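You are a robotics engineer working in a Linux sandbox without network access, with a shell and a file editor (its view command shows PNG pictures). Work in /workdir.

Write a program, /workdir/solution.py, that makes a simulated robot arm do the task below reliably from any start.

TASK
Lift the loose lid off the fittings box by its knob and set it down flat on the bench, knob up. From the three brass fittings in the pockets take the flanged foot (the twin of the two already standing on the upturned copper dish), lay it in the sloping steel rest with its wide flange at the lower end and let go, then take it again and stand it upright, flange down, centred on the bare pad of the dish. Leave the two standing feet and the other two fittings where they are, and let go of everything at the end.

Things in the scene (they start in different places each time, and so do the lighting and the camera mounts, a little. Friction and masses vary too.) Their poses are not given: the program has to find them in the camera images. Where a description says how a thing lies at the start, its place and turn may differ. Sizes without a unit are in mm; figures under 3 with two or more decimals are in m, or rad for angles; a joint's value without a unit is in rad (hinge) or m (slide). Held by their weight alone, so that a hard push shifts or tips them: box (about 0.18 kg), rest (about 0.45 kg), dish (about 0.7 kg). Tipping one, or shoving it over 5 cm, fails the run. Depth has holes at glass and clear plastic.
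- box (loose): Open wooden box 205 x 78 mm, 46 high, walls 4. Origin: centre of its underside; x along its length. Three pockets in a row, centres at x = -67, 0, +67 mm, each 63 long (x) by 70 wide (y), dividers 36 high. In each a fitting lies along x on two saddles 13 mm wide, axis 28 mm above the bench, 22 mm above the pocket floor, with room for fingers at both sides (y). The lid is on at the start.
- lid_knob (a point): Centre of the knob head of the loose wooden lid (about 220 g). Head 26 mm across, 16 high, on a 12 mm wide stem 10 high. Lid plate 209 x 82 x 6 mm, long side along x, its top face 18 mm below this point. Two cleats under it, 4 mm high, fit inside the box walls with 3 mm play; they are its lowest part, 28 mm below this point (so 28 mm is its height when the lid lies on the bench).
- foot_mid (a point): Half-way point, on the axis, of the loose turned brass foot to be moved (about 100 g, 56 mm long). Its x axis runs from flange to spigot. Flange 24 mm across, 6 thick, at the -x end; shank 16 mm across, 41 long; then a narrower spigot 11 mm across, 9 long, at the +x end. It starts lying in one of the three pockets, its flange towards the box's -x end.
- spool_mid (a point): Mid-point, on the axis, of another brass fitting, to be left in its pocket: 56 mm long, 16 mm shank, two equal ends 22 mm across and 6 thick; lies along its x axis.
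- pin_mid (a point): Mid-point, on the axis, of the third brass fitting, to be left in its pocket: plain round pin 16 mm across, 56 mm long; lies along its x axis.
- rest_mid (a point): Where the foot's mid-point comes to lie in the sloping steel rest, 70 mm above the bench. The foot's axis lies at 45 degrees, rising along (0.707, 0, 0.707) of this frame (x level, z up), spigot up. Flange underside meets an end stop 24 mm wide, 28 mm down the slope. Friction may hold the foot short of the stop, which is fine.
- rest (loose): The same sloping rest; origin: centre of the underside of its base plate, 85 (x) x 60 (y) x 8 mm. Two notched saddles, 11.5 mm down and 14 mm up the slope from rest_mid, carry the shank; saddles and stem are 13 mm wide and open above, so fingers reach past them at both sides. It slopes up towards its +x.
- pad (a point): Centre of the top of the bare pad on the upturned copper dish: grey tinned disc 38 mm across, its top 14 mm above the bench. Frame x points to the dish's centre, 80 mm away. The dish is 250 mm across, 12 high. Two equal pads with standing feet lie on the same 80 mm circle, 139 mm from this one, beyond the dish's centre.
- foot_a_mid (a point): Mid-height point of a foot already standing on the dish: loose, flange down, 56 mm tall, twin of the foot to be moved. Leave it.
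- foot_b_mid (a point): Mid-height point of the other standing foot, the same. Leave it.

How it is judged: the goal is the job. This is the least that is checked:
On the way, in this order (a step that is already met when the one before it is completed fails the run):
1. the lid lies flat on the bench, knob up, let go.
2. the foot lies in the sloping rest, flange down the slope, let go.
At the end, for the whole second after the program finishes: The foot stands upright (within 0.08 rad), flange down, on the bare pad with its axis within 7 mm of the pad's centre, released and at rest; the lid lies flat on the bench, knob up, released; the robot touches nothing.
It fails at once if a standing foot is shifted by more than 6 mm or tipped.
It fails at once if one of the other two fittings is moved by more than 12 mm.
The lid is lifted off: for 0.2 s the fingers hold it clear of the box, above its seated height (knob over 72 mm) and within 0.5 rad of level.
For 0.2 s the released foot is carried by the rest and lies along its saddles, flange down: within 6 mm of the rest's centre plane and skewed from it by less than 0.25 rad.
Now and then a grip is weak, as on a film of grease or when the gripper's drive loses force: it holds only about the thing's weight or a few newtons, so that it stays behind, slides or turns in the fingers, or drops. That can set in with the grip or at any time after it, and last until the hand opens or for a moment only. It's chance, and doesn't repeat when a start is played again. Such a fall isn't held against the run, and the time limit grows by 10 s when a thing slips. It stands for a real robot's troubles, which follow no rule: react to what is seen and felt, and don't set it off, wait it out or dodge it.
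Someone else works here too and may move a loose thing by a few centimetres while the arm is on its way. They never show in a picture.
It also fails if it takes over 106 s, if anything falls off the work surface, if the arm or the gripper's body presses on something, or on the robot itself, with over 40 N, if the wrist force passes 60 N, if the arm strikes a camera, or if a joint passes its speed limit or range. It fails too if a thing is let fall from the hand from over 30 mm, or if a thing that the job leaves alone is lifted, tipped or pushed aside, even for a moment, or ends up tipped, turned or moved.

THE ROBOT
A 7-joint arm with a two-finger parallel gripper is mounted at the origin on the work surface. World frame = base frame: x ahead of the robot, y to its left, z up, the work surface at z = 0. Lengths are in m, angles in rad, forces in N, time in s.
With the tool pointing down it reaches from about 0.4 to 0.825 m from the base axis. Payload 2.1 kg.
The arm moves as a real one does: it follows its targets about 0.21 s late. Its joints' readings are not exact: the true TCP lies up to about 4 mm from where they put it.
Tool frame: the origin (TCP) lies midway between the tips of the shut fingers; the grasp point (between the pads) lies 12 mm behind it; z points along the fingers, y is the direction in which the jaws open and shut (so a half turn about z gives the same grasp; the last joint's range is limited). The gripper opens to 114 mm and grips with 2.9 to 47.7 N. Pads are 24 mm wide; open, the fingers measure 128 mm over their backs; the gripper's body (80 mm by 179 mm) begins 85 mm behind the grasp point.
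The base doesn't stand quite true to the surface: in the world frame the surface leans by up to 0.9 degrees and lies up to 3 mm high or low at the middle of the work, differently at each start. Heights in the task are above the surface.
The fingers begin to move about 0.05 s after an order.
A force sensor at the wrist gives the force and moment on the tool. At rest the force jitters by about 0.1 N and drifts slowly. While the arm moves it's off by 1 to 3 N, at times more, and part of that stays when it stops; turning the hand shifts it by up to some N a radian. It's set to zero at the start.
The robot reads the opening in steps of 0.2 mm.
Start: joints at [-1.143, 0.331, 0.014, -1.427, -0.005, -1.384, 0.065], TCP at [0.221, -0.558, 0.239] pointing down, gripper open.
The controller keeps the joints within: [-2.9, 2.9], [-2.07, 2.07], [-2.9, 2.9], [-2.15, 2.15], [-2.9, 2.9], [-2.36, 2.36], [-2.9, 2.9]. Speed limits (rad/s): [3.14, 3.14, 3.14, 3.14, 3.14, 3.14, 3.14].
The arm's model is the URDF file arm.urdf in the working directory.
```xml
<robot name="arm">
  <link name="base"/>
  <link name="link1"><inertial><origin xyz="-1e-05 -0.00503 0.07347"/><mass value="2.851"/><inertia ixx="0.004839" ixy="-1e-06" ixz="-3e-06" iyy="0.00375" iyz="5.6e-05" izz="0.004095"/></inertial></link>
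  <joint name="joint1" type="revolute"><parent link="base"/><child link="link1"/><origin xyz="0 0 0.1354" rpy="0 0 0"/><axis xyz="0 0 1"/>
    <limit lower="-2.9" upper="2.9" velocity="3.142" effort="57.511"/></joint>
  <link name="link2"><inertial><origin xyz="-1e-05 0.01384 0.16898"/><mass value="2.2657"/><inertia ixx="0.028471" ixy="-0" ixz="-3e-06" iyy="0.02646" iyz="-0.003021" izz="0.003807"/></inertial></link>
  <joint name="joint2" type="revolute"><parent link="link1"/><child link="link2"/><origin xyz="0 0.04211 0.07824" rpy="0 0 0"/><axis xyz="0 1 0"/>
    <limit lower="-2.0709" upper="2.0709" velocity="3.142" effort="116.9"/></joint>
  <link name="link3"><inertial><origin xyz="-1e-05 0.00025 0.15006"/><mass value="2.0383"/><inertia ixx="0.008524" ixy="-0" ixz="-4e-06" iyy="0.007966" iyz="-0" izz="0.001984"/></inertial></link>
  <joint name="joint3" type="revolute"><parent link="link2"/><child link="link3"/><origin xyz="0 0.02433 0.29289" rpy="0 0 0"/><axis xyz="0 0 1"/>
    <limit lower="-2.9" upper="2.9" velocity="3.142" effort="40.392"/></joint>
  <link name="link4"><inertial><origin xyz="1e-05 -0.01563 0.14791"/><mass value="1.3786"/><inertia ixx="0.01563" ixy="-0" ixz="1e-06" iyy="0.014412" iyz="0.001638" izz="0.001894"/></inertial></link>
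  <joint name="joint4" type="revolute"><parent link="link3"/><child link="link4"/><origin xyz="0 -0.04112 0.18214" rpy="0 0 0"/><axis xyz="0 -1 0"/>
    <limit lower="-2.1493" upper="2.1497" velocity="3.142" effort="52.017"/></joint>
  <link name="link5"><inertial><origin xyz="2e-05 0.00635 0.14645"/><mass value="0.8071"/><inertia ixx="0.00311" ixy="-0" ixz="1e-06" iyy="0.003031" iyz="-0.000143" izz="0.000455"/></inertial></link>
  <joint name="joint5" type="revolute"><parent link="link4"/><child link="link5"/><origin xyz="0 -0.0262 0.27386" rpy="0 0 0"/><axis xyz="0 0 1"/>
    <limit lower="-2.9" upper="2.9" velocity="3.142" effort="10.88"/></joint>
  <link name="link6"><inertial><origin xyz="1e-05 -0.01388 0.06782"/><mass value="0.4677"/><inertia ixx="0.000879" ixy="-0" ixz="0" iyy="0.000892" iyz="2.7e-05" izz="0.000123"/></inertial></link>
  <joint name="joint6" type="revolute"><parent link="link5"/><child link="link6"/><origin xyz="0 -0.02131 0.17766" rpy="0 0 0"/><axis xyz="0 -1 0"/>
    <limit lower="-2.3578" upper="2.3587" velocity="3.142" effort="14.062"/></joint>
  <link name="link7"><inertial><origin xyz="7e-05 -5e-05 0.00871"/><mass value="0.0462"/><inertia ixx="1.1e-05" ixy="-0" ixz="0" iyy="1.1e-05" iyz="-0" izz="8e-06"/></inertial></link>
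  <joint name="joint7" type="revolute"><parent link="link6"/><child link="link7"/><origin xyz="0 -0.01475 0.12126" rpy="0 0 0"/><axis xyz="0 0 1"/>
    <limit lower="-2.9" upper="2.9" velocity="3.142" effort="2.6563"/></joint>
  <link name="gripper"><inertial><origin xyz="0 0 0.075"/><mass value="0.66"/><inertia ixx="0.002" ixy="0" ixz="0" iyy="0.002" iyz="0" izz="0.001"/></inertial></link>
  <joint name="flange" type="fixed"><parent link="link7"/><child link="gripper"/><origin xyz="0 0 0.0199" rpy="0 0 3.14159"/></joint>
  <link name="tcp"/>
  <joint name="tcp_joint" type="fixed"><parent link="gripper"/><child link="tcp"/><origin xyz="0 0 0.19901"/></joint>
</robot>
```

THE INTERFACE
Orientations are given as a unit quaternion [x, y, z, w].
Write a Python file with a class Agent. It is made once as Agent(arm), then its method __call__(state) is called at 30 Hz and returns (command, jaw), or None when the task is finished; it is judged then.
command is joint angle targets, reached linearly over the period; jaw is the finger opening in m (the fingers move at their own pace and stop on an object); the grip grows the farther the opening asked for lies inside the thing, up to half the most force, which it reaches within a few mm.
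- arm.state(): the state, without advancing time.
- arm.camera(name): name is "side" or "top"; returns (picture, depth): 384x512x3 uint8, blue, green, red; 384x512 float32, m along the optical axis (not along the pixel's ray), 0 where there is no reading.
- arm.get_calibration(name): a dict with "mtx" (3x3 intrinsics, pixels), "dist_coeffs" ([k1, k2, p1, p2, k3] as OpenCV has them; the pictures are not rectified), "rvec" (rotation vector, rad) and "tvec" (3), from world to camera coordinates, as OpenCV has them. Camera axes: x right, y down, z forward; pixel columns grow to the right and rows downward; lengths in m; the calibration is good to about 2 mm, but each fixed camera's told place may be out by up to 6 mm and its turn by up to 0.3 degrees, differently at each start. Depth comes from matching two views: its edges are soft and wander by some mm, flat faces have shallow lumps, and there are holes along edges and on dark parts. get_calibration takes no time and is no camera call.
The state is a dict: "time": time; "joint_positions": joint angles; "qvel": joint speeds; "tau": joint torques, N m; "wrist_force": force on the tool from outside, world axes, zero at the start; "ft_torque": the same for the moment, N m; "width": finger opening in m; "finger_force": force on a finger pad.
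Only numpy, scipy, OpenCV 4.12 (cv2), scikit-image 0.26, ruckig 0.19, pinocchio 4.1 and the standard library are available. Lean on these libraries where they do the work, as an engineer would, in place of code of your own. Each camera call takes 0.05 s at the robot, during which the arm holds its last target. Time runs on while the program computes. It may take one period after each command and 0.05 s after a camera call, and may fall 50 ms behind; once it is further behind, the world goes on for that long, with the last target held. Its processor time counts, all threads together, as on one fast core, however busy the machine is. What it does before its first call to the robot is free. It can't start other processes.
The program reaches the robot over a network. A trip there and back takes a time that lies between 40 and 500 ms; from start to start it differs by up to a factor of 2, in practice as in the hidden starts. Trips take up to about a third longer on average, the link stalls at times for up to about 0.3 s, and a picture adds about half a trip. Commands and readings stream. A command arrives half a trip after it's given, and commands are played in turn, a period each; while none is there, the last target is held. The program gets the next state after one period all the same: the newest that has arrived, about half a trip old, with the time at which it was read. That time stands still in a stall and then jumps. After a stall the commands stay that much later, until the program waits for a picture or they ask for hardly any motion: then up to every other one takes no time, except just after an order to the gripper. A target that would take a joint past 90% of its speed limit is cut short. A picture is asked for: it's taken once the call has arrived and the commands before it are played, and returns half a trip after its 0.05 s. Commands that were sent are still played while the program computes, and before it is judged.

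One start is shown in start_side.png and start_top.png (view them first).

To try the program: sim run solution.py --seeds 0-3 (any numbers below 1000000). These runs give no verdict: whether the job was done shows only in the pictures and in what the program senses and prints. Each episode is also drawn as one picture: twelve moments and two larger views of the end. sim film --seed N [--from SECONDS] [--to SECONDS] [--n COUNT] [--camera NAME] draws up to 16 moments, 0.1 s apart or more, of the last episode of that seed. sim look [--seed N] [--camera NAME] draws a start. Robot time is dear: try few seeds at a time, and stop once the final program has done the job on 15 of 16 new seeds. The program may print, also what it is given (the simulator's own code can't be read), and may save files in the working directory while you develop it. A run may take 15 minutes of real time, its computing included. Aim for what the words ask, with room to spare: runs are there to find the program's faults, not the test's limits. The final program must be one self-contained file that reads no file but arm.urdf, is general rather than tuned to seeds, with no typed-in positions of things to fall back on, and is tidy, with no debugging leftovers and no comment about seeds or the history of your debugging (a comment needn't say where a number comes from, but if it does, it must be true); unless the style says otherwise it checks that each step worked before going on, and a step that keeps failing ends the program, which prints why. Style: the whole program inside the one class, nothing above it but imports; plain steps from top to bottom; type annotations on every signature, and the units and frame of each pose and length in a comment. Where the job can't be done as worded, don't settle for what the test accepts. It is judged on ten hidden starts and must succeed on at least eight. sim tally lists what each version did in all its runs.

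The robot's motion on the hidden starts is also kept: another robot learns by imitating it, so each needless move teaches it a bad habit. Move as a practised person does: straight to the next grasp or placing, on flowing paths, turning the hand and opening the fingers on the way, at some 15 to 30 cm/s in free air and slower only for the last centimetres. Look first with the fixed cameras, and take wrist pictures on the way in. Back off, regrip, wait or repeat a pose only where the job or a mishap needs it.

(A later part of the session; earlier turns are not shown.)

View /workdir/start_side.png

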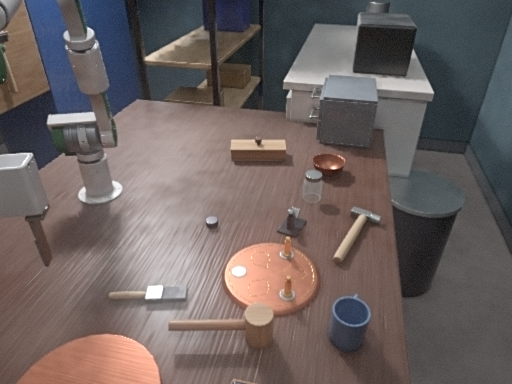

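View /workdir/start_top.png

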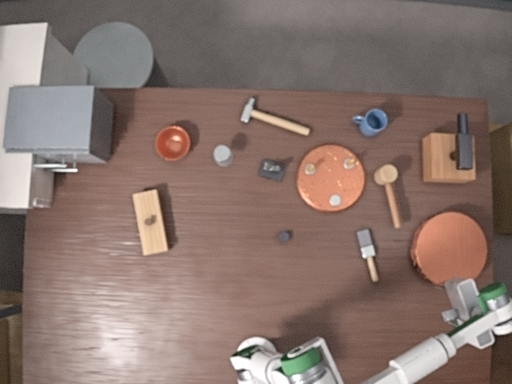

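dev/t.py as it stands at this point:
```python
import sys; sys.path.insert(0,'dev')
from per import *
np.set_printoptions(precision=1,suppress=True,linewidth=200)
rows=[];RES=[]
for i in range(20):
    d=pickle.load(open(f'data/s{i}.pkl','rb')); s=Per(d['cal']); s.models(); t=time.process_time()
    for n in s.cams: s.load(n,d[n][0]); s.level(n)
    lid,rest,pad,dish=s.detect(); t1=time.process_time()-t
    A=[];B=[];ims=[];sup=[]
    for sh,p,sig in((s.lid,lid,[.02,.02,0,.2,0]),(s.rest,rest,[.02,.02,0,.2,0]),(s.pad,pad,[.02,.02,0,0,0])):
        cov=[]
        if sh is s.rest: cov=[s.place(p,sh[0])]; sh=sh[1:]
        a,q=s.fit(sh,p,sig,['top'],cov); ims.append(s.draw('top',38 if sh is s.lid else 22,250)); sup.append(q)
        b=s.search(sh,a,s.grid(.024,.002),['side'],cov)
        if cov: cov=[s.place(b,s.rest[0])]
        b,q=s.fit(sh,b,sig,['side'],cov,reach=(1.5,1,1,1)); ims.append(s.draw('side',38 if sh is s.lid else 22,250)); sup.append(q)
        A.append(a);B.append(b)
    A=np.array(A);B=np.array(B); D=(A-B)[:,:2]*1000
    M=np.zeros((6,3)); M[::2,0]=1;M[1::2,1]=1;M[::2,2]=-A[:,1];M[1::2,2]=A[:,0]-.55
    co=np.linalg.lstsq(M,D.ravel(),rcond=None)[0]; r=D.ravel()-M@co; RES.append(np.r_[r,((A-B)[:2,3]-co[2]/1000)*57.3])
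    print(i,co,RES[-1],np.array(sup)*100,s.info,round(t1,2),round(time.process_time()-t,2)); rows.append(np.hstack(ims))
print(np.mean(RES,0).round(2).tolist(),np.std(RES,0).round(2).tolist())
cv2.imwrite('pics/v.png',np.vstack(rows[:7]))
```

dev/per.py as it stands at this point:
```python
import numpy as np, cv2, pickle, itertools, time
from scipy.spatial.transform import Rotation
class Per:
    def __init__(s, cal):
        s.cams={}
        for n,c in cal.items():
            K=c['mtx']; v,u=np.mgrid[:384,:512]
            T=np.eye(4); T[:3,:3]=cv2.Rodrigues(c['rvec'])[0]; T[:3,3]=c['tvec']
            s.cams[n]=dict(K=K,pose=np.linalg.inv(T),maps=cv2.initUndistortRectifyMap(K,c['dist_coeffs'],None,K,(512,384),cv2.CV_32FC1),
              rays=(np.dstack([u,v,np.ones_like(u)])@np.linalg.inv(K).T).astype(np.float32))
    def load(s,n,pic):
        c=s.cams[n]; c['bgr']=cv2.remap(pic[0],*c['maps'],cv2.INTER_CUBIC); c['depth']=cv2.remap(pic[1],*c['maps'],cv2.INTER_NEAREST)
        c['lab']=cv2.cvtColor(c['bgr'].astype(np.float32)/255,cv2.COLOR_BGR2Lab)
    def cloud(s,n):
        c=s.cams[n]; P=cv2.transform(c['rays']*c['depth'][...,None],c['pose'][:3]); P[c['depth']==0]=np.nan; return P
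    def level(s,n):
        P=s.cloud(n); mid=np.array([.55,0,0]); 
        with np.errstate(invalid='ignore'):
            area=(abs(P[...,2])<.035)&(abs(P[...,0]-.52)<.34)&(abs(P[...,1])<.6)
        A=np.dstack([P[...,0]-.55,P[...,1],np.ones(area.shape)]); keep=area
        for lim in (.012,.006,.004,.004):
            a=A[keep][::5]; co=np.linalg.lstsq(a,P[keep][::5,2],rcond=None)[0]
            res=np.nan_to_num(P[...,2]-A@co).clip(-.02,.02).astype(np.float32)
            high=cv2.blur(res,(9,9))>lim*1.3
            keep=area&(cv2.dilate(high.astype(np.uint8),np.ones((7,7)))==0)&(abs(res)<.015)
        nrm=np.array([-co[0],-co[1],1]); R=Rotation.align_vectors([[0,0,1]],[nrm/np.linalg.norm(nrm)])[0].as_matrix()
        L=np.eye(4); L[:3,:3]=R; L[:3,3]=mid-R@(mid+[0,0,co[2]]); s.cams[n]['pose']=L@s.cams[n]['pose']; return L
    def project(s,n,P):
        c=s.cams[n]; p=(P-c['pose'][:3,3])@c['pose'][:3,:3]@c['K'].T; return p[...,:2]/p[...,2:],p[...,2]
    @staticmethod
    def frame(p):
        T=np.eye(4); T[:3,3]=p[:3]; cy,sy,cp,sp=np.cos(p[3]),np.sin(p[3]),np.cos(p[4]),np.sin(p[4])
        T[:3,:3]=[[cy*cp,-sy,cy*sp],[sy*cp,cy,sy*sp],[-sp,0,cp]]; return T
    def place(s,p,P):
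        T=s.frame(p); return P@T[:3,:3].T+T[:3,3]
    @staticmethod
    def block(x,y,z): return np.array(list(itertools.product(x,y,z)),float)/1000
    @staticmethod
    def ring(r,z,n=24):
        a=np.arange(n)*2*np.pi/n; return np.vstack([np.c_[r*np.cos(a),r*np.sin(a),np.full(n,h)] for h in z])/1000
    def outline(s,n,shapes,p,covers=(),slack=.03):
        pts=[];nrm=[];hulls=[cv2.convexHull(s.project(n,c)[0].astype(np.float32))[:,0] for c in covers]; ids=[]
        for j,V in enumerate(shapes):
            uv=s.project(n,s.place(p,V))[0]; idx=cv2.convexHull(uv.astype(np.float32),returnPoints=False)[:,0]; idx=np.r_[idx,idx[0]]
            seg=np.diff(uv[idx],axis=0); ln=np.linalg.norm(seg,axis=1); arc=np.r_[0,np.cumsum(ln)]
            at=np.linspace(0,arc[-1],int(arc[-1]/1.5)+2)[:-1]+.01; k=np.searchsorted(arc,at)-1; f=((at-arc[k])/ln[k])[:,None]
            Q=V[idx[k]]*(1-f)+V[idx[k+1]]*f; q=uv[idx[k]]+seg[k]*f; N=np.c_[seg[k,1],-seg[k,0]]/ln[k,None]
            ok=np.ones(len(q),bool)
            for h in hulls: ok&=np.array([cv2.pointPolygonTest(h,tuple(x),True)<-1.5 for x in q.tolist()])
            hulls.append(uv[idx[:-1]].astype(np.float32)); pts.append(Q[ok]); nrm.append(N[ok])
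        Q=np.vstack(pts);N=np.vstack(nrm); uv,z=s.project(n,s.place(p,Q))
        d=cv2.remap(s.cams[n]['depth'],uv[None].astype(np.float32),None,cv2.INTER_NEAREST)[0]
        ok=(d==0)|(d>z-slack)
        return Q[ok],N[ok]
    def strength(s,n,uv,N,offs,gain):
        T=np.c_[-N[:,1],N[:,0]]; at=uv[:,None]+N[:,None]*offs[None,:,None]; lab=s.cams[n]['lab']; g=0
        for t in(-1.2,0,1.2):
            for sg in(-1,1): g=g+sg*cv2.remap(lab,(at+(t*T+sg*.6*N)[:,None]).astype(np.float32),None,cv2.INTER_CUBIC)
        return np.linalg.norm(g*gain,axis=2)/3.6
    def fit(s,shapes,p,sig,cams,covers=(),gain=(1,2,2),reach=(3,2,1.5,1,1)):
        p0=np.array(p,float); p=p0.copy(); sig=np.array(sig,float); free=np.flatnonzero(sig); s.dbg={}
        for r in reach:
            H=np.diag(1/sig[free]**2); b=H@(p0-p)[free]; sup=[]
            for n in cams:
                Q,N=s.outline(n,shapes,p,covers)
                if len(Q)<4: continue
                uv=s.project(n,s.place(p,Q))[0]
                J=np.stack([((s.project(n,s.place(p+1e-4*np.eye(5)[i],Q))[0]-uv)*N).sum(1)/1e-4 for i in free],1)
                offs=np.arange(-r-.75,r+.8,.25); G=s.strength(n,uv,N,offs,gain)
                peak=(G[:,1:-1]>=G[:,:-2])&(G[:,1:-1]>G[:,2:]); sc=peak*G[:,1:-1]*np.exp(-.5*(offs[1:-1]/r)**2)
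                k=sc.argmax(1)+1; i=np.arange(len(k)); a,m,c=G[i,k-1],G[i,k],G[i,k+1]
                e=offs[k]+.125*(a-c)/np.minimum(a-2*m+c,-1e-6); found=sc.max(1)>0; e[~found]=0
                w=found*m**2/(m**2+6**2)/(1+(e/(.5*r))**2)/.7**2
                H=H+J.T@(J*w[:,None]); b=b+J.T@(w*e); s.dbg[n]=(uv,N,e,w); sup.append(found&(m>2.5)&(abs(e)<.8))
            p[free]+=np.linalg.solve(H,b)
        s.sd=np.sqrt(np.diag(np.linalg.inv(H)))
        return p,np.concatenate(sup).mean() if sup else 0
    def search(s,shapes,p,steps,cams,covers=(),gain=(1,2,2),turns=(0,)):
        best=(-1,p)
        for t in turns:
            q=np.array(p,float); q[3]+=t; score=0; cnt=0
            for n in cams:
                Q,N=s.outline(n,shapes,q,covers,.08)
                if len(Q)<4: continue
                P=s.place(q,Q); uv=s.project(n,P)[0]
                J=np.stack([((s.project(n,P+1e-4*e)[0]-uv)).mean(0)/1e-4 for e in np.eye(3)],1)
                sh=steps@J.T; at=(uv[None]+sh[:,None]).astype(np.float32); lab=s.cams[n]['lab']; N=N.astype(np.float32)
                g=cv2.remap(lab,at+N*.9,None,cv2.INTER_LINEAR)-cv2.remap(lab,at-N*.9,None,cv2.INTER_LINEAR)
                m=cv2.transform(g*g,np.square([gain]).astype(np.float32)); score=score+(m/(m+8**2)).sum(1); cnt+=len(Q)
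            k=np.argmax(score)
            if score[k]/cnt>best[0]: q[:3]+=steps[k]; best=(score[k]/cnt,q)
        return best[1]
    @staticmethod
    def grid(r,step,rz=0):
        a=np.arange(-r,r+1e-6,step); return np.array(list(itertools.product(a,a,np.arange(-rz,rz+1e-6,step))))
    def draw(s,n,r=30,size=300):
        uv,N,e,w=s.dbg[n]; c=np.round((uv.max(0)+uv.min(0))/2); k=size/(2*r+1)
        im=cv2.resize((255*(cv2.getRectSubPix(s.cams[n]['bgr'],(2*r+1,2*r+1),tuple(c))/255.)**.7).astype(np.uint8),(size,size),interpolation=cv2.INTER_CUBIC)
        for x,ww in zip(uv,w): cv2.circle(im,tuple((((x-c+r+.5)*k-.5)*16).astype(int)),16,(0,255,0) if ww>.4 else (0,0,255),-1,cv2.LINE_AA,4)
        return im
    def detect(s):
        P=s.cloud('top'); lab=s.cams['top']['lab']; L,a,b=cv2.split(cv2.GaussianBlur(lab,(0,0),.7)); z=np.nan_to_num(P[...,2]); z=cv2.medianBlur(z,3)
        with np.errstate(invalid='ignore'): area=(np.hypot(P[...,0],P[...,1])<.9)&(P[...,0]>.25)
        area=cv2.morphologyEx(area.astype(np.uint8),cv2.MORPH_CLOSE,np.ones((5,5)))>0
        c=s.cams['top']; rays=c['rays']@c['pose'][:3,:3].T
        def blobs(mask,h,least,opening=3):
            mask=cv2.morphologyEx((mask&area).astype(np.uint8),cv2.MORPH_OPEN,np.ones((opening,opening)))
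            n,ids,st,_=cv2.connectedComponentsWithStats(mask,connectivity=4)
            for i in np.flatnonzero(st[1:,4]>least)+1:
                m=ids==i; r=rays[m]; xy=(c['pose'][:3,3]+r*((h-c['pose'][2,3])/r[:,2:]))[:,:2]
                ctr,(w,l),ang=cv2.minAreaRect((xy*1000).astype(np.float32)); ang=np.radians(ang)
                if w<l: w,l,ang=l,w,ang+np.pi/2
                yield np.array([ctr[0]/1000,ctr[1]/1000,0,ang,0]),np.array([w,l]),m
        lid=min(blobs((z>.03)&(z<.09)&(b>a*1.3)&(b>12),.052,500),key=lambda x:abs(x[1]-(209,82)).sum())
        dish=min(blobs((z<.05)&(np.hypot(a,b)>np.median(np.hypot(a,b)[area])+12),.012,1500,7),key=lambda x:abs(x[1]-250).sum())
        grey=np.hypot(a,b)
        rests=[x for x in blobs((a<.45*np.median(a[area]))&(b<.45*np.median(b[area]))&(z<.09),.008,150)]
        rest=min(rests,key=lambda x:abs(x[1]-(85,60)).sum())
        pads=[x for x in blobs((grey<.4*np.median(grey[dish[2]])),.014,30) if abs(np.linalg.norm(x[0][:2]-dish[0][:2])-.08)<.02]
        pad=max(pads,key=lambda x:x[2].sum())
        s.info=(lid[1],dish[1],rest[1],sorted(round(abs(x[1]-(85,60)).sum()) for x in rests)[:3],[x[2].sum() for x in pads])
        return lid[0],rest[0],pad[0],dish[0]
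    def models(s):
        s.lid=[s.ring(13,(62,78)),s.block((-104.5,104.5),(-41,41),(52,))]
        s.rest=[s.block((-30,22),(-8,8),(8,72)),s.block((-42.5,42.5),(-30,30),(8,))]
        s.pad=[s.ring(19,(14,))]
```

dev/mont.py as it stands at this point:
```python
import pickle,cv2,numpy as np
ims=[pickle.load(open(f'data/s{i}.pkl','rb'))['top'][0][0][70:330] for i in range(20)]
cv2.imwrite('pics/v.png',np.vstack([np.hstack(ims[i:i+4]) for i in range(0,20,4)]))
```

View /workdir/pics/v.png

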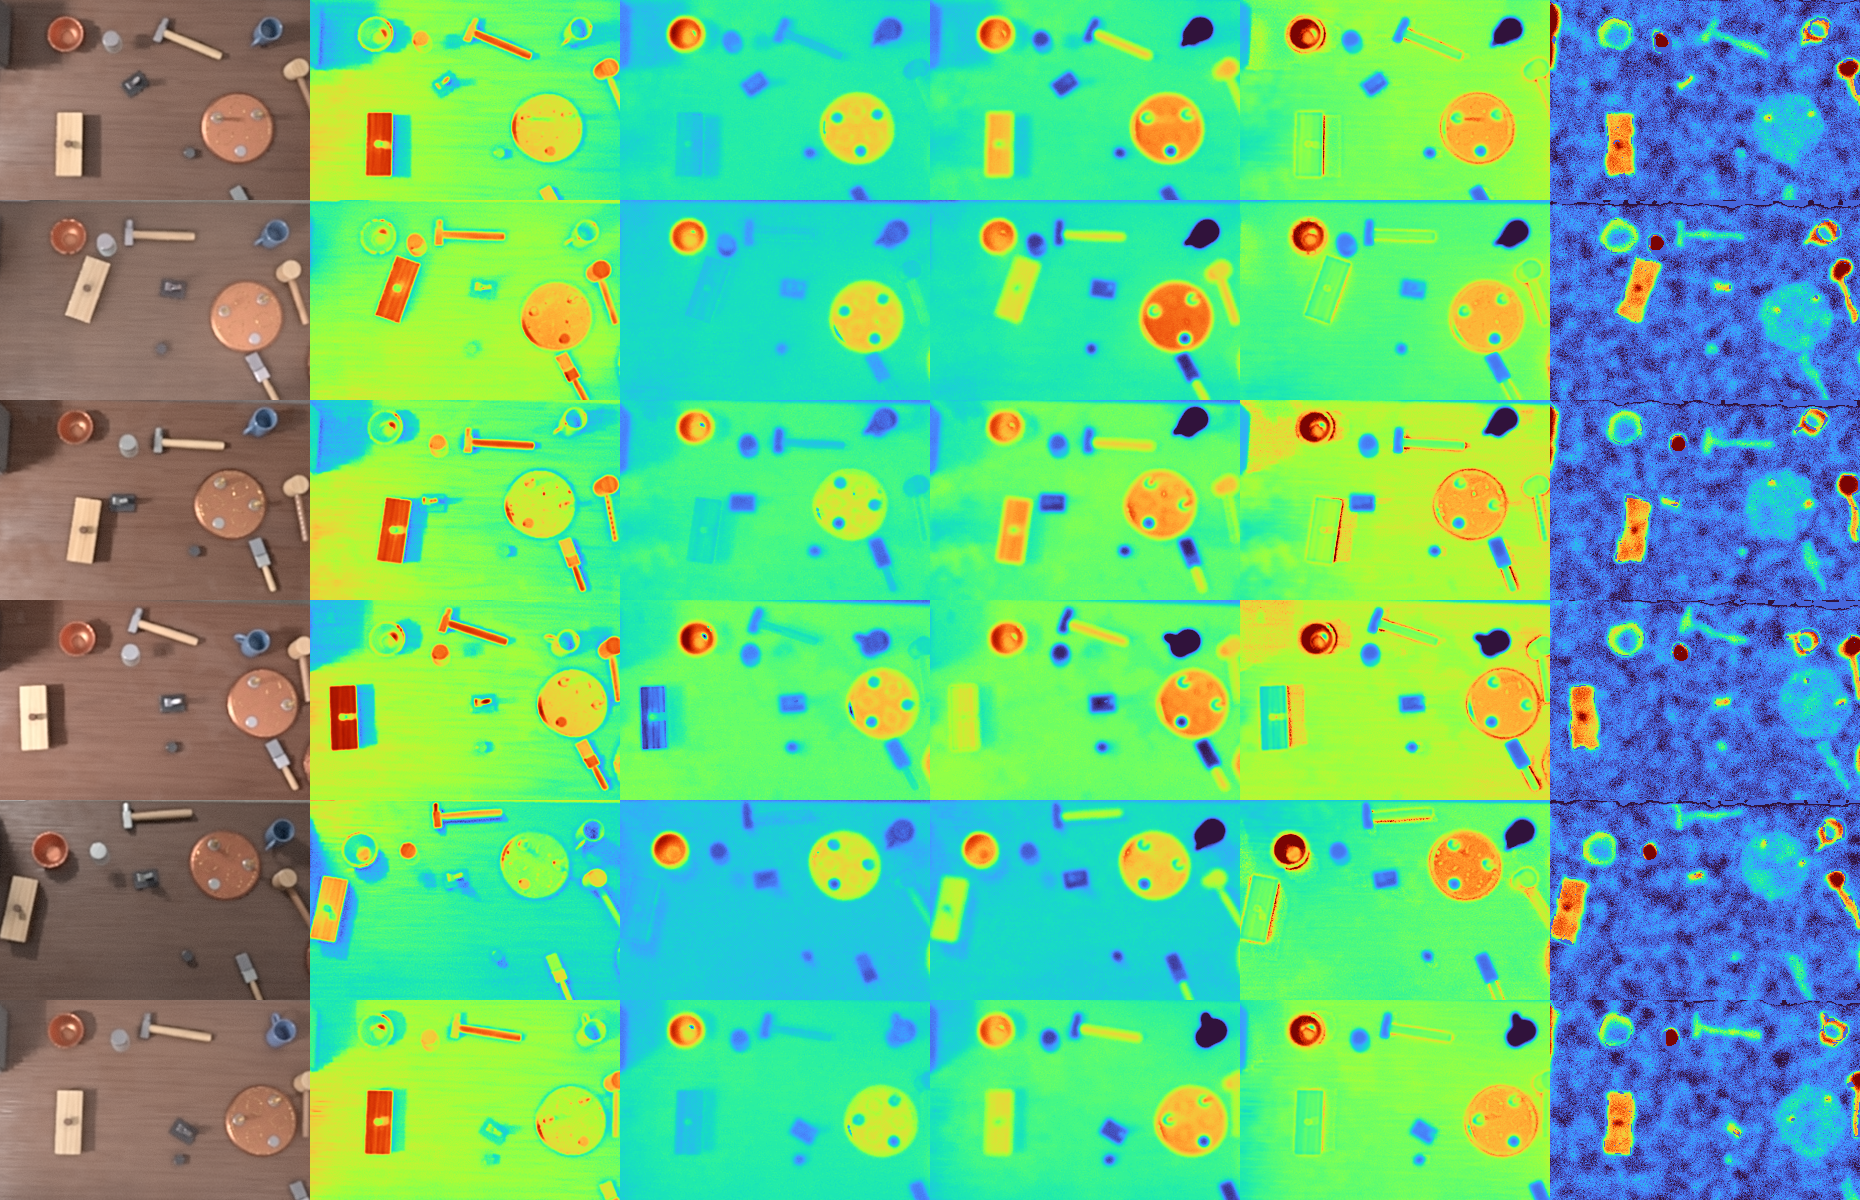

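```bash
cd /workdir; python - <<'E'
t=open('dev/per.py').read()
a=t.index('    def detect(s)'); b=t.index('    def models')
t=t[:a]+'''    CELL=.004; CORNER=np.array([.1,-.8]); SHAPE=(400,225)
    def chart(s,h):
        x,y=np.meshgrid(np.arange(s.SHAPE[1]),np.arange(s.SHAPE[0])); P=np.dstack([s.CORNER[0]+x*s.CELL,s.CORNER[1]+y*s.CELL,np.full(x.shape,h)])
        uv=s.project('top',P)[0].astype(np.float32); z=cv2.medianBlur(np.nan_to_num(s.cloud('top')[...,2]),3)
        return P,cv2.remap(np.dstack([s.cams['top']['lab'],z]),uv,None,cv2.INTER_LINEAR)
    def match(s,P,layers,r,turns):
        a=np.arange(-round(r/s.CELL),round(r/s.CELL)+1)*s.CELL*1000; X,Y=np.meshgrid(a,a); k=len(a)//2; P=P[k:-k,k:-k]; best=(-9,None); rad=np.hypot(P[...,0],P[...,1]); ok=(rad>.33)&(rad<.86)&(abs(P[...,1])<.55)
        allsc=0
        for t in turns:
            x=X*np.cos(t)+Y*np.sin(t); y=Y*np.cos(t)-X*np.sin(t); sc=ok*1.
            for im,f in layers: sc=sc*cv2.matchTemplate(im,cv2.GaussianBlur(f(x,y).astype(np.float32),(0,0),.8),cv2.TM_CCOEFF_NORMED).clip(0)
            i=np.unravel_index(sc.argmax(),sc.shape); allsc=np.maximum(allsc,sc)
            if sc[i]>best[0]: best=(sc[i],np.array([*P[i][:2],0,t,0]))
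        far=np.linalg.norm(P[...,:2]-best[1][:2],axis=2)>r
        s.info.append((round(best[0],2).item(),round(allsc[far].max(),2).item()))
        return best[1]
    def detect(s):
        s.info=[]
        P,c=s.chart(.052); f=lambda x,y:(abs(x)<104)&(abs(y)<41)
        lid=s.match(P,[(c[...,0].copy(),f),(c[...,3].clip(0,.06),f)],.12,np.arange(-9,9)*np.pi/18)
        P,c=s.chart(.01); warm=c[...,1]+c[...,2]
        rest=s.match(P,[(-warm,lambda x,y:(abs(x)<42)&(abs(y)<30)),(c[...,3].clip(0,.07),lambda x,y:(abs(x)<28)&(abs(y)<11))],.056,np.arange(-18,0)*np.pi/18)
        dish=s.match(P,[(warm,lambda x,y:np.hypot(x,y)<120),(c[...,3].clip(0,.07),lambda x,y:np.hypot(x,y)<120)],.14,[0])
        ring=abs(np.linalg.norm(P[...,:2]-dish[:2],axis=2)-.08)<.012
        pad=np.r_[P[ring][cv2.GaussianBlur(c[...,2],(0,0),2.5)[ring].argmin(),:2],0,0,0]
        return lid,rest,pad,dish
'''+t[b:]
open('dev/per.py','w').write(t)
E
OMP_NUM_THREADS=1 python dev/t.py
```

View /workdir/pics/v.png

```text
0 [ 6.7 -2.  -3.8] [ 0.2 -2.3 -0.4 -0.2  0.2  2.4  0.5  0.9] [ 81.3  94.   98.3 100.  100.  100. ] [(0.76, 0.25), (0.89, 0.7), (0.69, 0.24)] 0.21 0.23
1 [-9.  10.8  6.9] [ 1.7 -7.  -1.6  6.  -0.1  1.  -0.5  4.1] [ 83.5  93.3  92.9  86.5 100.  100. ] [(0.81, 0.19), (0.81, 0.6), (0.65, 0.28)] 0.13 0.15
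2 [-2.1 -7.  -1.8] [ 0.2 -0.7 -0.2 -1.2 -0.   1.9 -0.7  0.2] [ 66.2  87.1  83.9 100.  100.  100. ] [(0.84, 0.32), (0.86, 0.64), (0.61, 0.24)] 0.13 0.15
3 [-2.1 -7.4 -3. ] [-1.1  1.8  1.1 -1.  -0.1 -0.8 -0.1 -0.5] [ 67.9  94.1  85.5 100.  100.  100. ] [(0.79, 0.25), (0.84, 0.71), (0.69, 0.23)] 0.13 0.15
4 [ 2.3  3.9 -8.2] [-1.1  0.2  1.4 -2.4 -0.3  2.2 -0.2 -1. ] [ 86.4  91.6  85.5  93.  100.  100. ] [(0.75, 0.26), (0.8, 0.7), (0.66, 0.3)] 0.12 0.14
5 [ 1.5  6.8 -3. ] [-0.1 -1.4  0.7  6.7 -0.7 -5.3 -0.4  0.2] [ 77.2  97.1  92.9  89.7 100.  100. ] [(0.83, 0.23), (0.84, 0.6), (0.56, 0.23)] 0.12 0.15
6 [-6.5 -2.4  6.6] [ 1.7 -2.9 -1.7  5.6  0.  -2.7 -0.8  1. ] [ 78.4  98.1  82.1  88.9 100.   96.8] [(0.88, 0.25), (0.82, 0.67), (0.64, 0.26)] 0.13 0.15
7 [ 4.5 -3.1 -1.3] [ 0.3  0.2 -0.4  0.4  0.1 -0.6 -0.6 -1.5] [ 76.3  96.1  88.2 100.  100.   96.2] [(0.73, 0.29), (0.74, 0.69), (0.58, 0.21)] 0.13 0.15
8 [ 0.1 -0.5 -2.2] [-0.3  2.2  0.3 -2.6  0.1  0.4  1.4 -0. ] [ 50.7  93.8  98.2  93.5 100.  100. ] [(0.74, 0.23), (0.85, 0.67), (0.53, 0.21)] 0.12 0.14
9 [13.6 -7.2 -8.3] [-0.7 -0.4 -0.2 -1.6  0.9  2.1  1.4 -0.7] [ 59.8  96.3  95.5  95.  100.  100. ] [(0.8, 0.27), (0.7, 0.64), (0.65, 0.12)] 0.12 0.14
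10 [ 5.3 -4.4 -6.3] [-1.3  0.9  1.5 -3.1 -0.2  2.2 -0.7  0.7] [ 78.2  91.9  91.1 100.  100.  100. ] [(0.85, 0.31), (0.79, 0.62), (0.72, 0.28)] 0.12 0.14
11 [-8.6  2.6 -2.5] [-0.7 -0.8  1.   0.2 -0.3  0.6  0.  -4.9] [ 66.7  93.1  87.5  97.4 100.  100. ] [(0.82, 0.24), (0.84, 0.67), (0.7, 0.26)] 0.12 0.14
12 [ 5.4  3.1 -5.6] [-0.5 -2.6  2.4  0.5 -1.9  2.1 -0.  -1.2] [ 92.6  92.4  88.6  92.9 100.  100. ] [(0.85, 0.25), (0.75, 0.68), (0.67, 0.24)] 0.12 0.14
13 [12.3  3.2 -1.4] [-0.3 -1.8 -0.2 -0.6  0.5  2.4 -0.1  0.4] [ 97.   93.3  80.9 100.  100.  100. ] [(0.85, 0.26), (0.81, 0.67), (0.65, 0.21)] 0.12 0.14
14 [0.1 6.9 1.2] [-0.6  1.   1.6 -1.8 -0.9  0.7  0.7 -4.8] [ 65.7  94.8  86.3  88.9 100.  100. ] [(0.8, 0.27), (0.8, 0.67), (0.71, 0.22)] 0.12 0.14
15 [0.9 4.2 5.3] [-0.1 -3.   1.8  4.6 -1.7 -1.6  0.2  1.3] [ 87.4  93.5  85.2  84.6 100.  100. ] [(0.84, 0.3), (0.77, 0.66), (0.55, 0.19)] 0.12 0.14
16 [-7.8  1.1  2.4] [ 2.1 -3.6 -1.9  4.5 -0.2 -0.9 -0.7  3.3] [ 90.3  94.1  95.9  91.2 100.  100. ] [(0.78, 0.25), (0.72, 0.64), (0.66, 0.2)] 0.12 0.14
17 [-1.4  0.5 -2. ] [-0.3 -1.4  0.4 -0.  -0.1  1.4 -0.2 -1.1] [ 62.7  92.9  73.7  92.5 100.  100. ] [(0.82, 0.24), (0.78, 0.67), (0.64, 0.26)] 0.12 0.14
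18 [ 3.6 -1.7 -2.4] [-0.9 -2.   1.7  0.3 -0.8  1.7 -0.9 -1.4] [ 84.2  94.7  96.4  94.4 100.  100. ] [(0.8, 0.22), (0.81, 0.62), (0.61, 0.25)] 0.12 0.14
19 [ 6.9  1.2 -1. ] [ 0.1  1.7 -0.1 -1.4  0.  -0.3 -0.4 -3.3] [ 79.1  92.8  83.9  94.4 100.  100. ] [(0.69, 0.22), (0.74, 0.62), (0.68, 0.24)] 0.12 0.14
[-0.08, -1.09, 0.36, 0.65, -0.29, 0.44, -0.11, -0.42] [0.91, 2.15, 1.19, 2.99, 0.65, 1.96, 0.66, 2.18]
```

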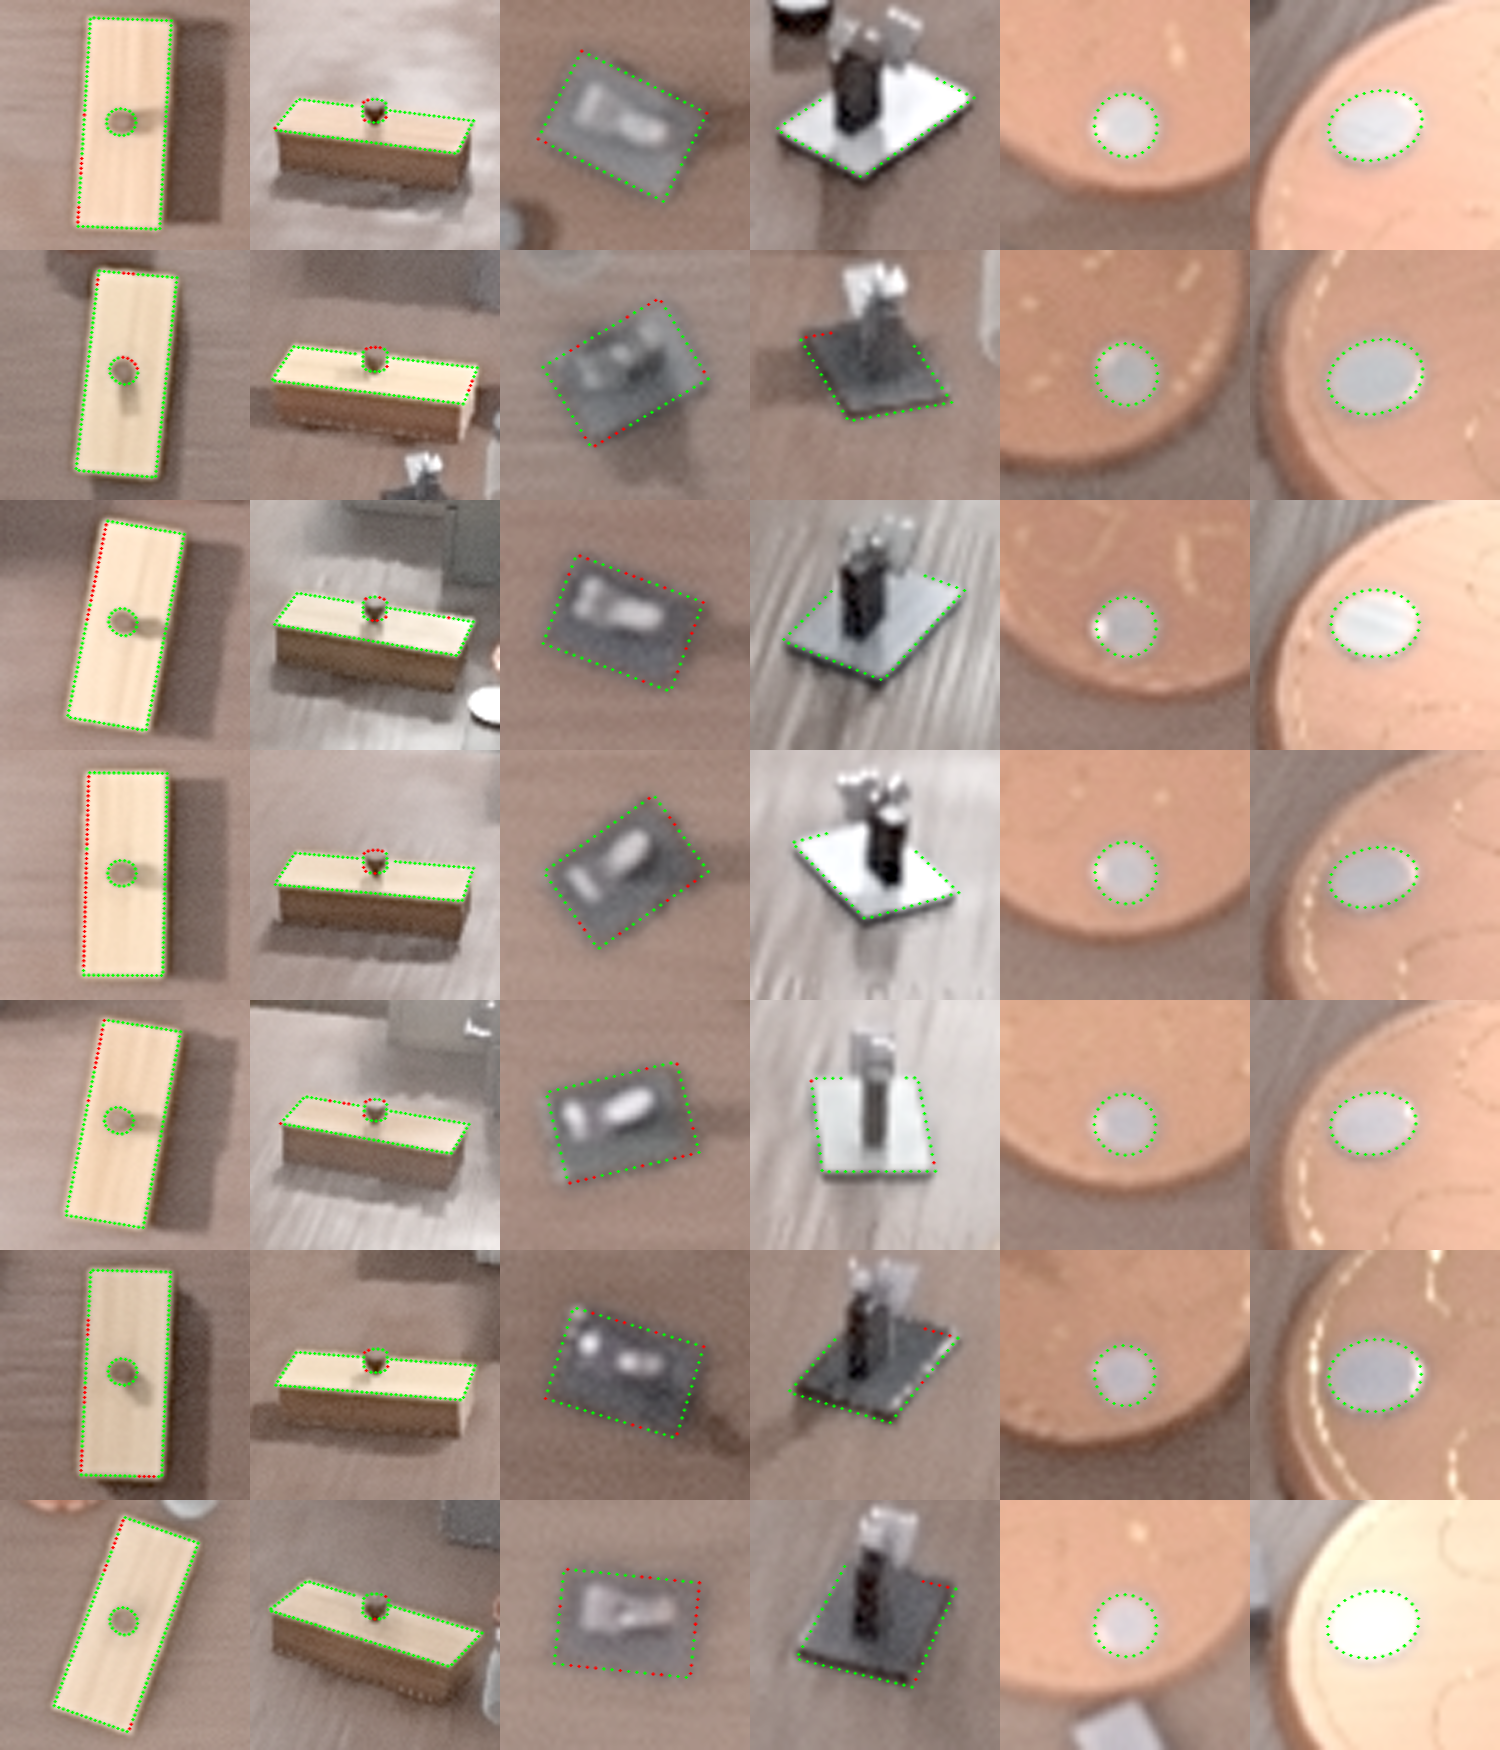

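```bash
cd /workdir; python - <<'E'
t=open('dev/per.py').read()
t=t.replace("cv2.COLOR_BGR2Lab)","cv2.COLOR_BGR2Lab)\n        c['lin']=cv2.transform((c['bgr'].astype(np.float32)/255)**s.GAM,np.array([[.2,.5,.3],[0,-s.CG*.6,s.CG*.6],[-s.CG*.6,s.CG*.3,s.CG*.3]]))")
t=t.replace("class Per:\n","class Per:\n    GAM=2.2;CG=1.5\n")
a=t.index('    def strength'); b=t.index('    def fit')
t=t[:a]+'''    def strength(s,n,uv,N,offs,gain):
        T=np.c_[-N[:,1],N[:,0]]; at=uv[:,None]+N[:,None]*offs[None,:,None]; lab=s.cams[n]['lin']
        f=lambda sg:sum(cv2.remap(lab,(at+(t*T+sg*.6*N)[:,None]).astype(np.float32),None,cv2.INTER_CUBIC) for t in(-1.2,0,1.2))/3
        a,b=f(1),f(-1)
        return np.linalg.norm(a-b,axis=2)/1.2*40/((a+b)[...,0].mean(1,keepdims=True)/2+.005)**.6
'''+t[b:]
open('dev/per.py','w').write(t)
E
cat > dev/t3.py <<'E'
import sys; sys.path.insert(0,'dev')
from per import *
np.set_printoptions(precision=2,suppress=True,linewidth=200)
S=[]
for i in range(20):
    d=pickle.load(open(f'data/s{i}.pkl','rb')); s=Per(d['cal']); s.models()
    for n in s.cams: s.load(n,d[n][0]); s.level(n)
    S.append((s,d,s.detect()))
for g,cg in((1,1.5),(1.6,1.5),(2.2,1.5),(2.2,3),(2.2,.5)):
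  Per.GAM=g;Per.CG=cg; RES=[];E=[]; out=[]
  for s,d,(lid,rest,pad,dish) in S:
    for n in s.cams: s.load(n,d[n][0])
    A=[];B=[];e=[]
    for sh,p,sig in((s.lid[1:],lid,[.02,.02,0,.2,0]),(s.rest,rest,[.02,.02,0,.2,0]),(s.pad,pad,[.02,.02,0,0,0])):
        cov=[]
        if sh is s.rest: cov=[s.place(p,sh[0])]; sh=sh[1:]+[s.block((-42.5,42.5),(-30,30),(0,))]
        a,q=s.fit(sh[:1],p,sig,['top'],cov); e.append(np.median(s.dbg['top'][2]))
        b=s.search(sh,a,s.grid(.024,.002),['side'],cov)
        if cov: cov=[s.place(b,s.rest[0])]
        b,q=s.fit(sh,b,sig,['side'],cov,reach=(1,1,1,1));  e.append(np.median(s.dbg['side'][2]))
        A.append(a);B.append(b)
    A=np.array(A);B=np.array(B); D=(A-B)[:,:2]*1000;E.append(e)
    M=np.zeros((6,3)); M[::2,0]=1;M[1::2,1]=1;M[::2,2]=-A[:,1];M[1::2,2]=A[:,0]-.55
    co=np.linalg.lstsq(M,D.ravel(),rcond=None)[0]; r=D.ravel()-M@co; RES.append(np.r_[r,((A-B)[:2,3]-co[2]/1000)*57.3]); out.append((s,A,B))
  print(g,cg,np.mean(RES,0),np.std(RES,0),np.mean(E,0))
  if (g,cg)==(2.2,1.5):
    print(np.array(RES))
    ims=[]
    for h in (.008,.045,.06,.075):
        x,y=np.meshgrid(np.arange(-60,60.1,.25),np.arange(-45,45.1,.25)); P=np.dstack([x,y,0*x+h*1000])/1000
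        m=np.mean([cv2.remap(s.cams['top']['bgr'],s.project('top',s.place(A[1],P))[0].astype(np.float32),None,cv2.INTER_CUBIC) for s,A,B in out],0); ims.append(np.clip(m*1.8-30,0,255))
        for k in range(0,481,40): ims[-1][:8,k]=255; ims[-1][176:185,k]=(0,0,255)
    row=[np.hstack(ims)]; ims=[]
    for j in (0,2,3,16,17,19,5,13):
        s,A,B=out[j]
        x,z=np.meshgrid(np.arange(-60,60.1,.25),np.arange(100,-10,-.25)); P=np.dstack([x,0*x,z])/1000
        uv=s.project('side',s.place(B[1],np.array([0,0,.04])))[0]; k=12
        im=cv2.resize((255*(cv2.getRectSubPix(s.cams['side']['bgr'],(40,40),tuple(uv))/255.)**.7).astype(np.uint8),(480,480),interpolation=cv2.INTER_CUBIC)
        def dr(P,col,loop=True):
            q=(s.project('side',s.place(B[1],P))[0]-uv+20)*k-.5; cv2.polylines(im,[cv2.convexHull((q*16).astype(np.int32))],True,col,1,cv2.LINE_AA,4)
        dr(s.rest[1],(0,255,0)); dr(s.block((5,25),(-6.5,6.5),(8,55)),(0,255,255))
        tl=lambda P:s.place([0,0,.07,0,-np.pi/4],P)
        dr(tl(s.block((-32,-28),(-12,12),(-14,12))),(0,0,255)); dr(tl(s.block((11,17),(-6.5,6.5),(-14,-5))),(255,0,0));dr(tl(s.block((-14.5,-8.5),(-6.5,6.5),(-14,-5))),(255,0,255))
        ims.append(np.pad(im,((0,0),(0,1),(0,0))))
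    cv2.imwrite('pics/v.png',np.vstack(row+[np.hstack(ims[:4]),np.hstack(ims[4:])]))
E
OMP_NUM_THREADS=1 python dev/t3.py
```

View /workdir/pics/v.png

```text
1 1.5 [-0.32  0.17  0.11 -2.04  0.2   1.88  0.05 -0.84] [0.81 2.02 1.51 1.88 1.02 1.27 0.55 3.03] [ 0.58  0.27  0.19 -0.04 -0.13 -0.15]
1.6 1.5 [-0.25  0.27 -0.12 -2.28  0.37  2.02  0.07 -0.57] [0.93 1.94 1.66 1.88 1.04 1.5  0.31 3.24] [ 0.42  0.21  0.19 -0.04 -0.24 -0.19]
2.2 1.5 [-0.26  0.12 -0.13 -2.23  0.39  2.11  0.09 -0.39] [1.13 1.9  1.95 1.9  1.11 1.59 0.23 3.52] [ 0.27  0.14  0.23 -0.04 -0.32 -0.23]
[[-0.02 -2.61  0.19 -0.19 -0.17  2.8   0.33 -0.9 ]
 [-0.46 -5.06  0.38  2.06  0.08  3.01 -0.09  4.45]
 [ 0.87 -0.22 -1.85 -2.38  0.98  2.6  -0.05 -3.01]
 [-1.62  2.67  1.29 -2.2   0.33 -0.46 -0.12  4.35]
 [-0.6   0.4  -0.22 -3.41  0.82  3.02  0.27 -2.04]
 [ 1.07  2.77 -3.   -2.93  1.93  0.16 -0.2   2.41]
 [ 1.   -0.34 -1.73  0.81  0.73 -0.47  0.06  3.46]
 [ 0.61  0.28 -0.81  0.33  0.2  -0.61  0.09 -4.13]
 [-0.5   2.23  0.58 -3.41 -0.08  1.18  0.43  0.59]
 [-1.3   0.21  0.26 -3.    1.04  2.79  0.51 -2.17]
 [-1.36  0.73  0.96 -3.79  0.39  3.07 -0.14  1.11]
 [-1.15  0.83  0.74 -3.77  0.41  2.95  0.22 -8.12]
 [-0.9  -1.69  3.1  -1.79 -2.2   3.48  0.01 -1.31]
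 [-1.34 -1.11 -0.1  -2.68  1.45  3.79  0.56 -1.24]
 [-0.95  1.38  2.37 -2.77 -1.42  1.39  0.01 -5.85]
 [ 1.09  1.37 -3.25 -5.29  2.15  3.92  0.13  5.2 ]
 [-0.82 -1.61  1.7  -0.53 -0.88  2.14  0.    3.52]
 [-0.93 -0.55  1.93 -0.98 -1.    1.53 -0.02 -2.64]
 [-0.81 -0.06 -0.14 -5.19  0.95  5.25 -0.25 -2.39]
 [ 2.9   2.81 -4.92 -3.46  2.02  0.65 -0.02  0.9 ]]
2.2 3 [-0.34  0.1   0.21 -1.69  0.14  1.59  0.05 -0.73] [1.09 2.14 1.99 1.83 1.17 2.07 0.3  3.5 ] [ 0.29  0.15  0.26 -0.05 -0.41 -0.31]
2.2 0.5 [-0.31  0.34 -0.02 -2.48  0.33  2.14  0.1  -0.42] [0.84 2.1  1.57 2.17 1.11 1.49 0.21 3.81] [ 0.26  0.14  0.16 -0.04 -0.26 -0.19]
[ WARN:0@5.204] global loadsave.cpp:1063 imwrite_ Unsupported depth image for selected encoder is fallbacked to CV_8U.
```

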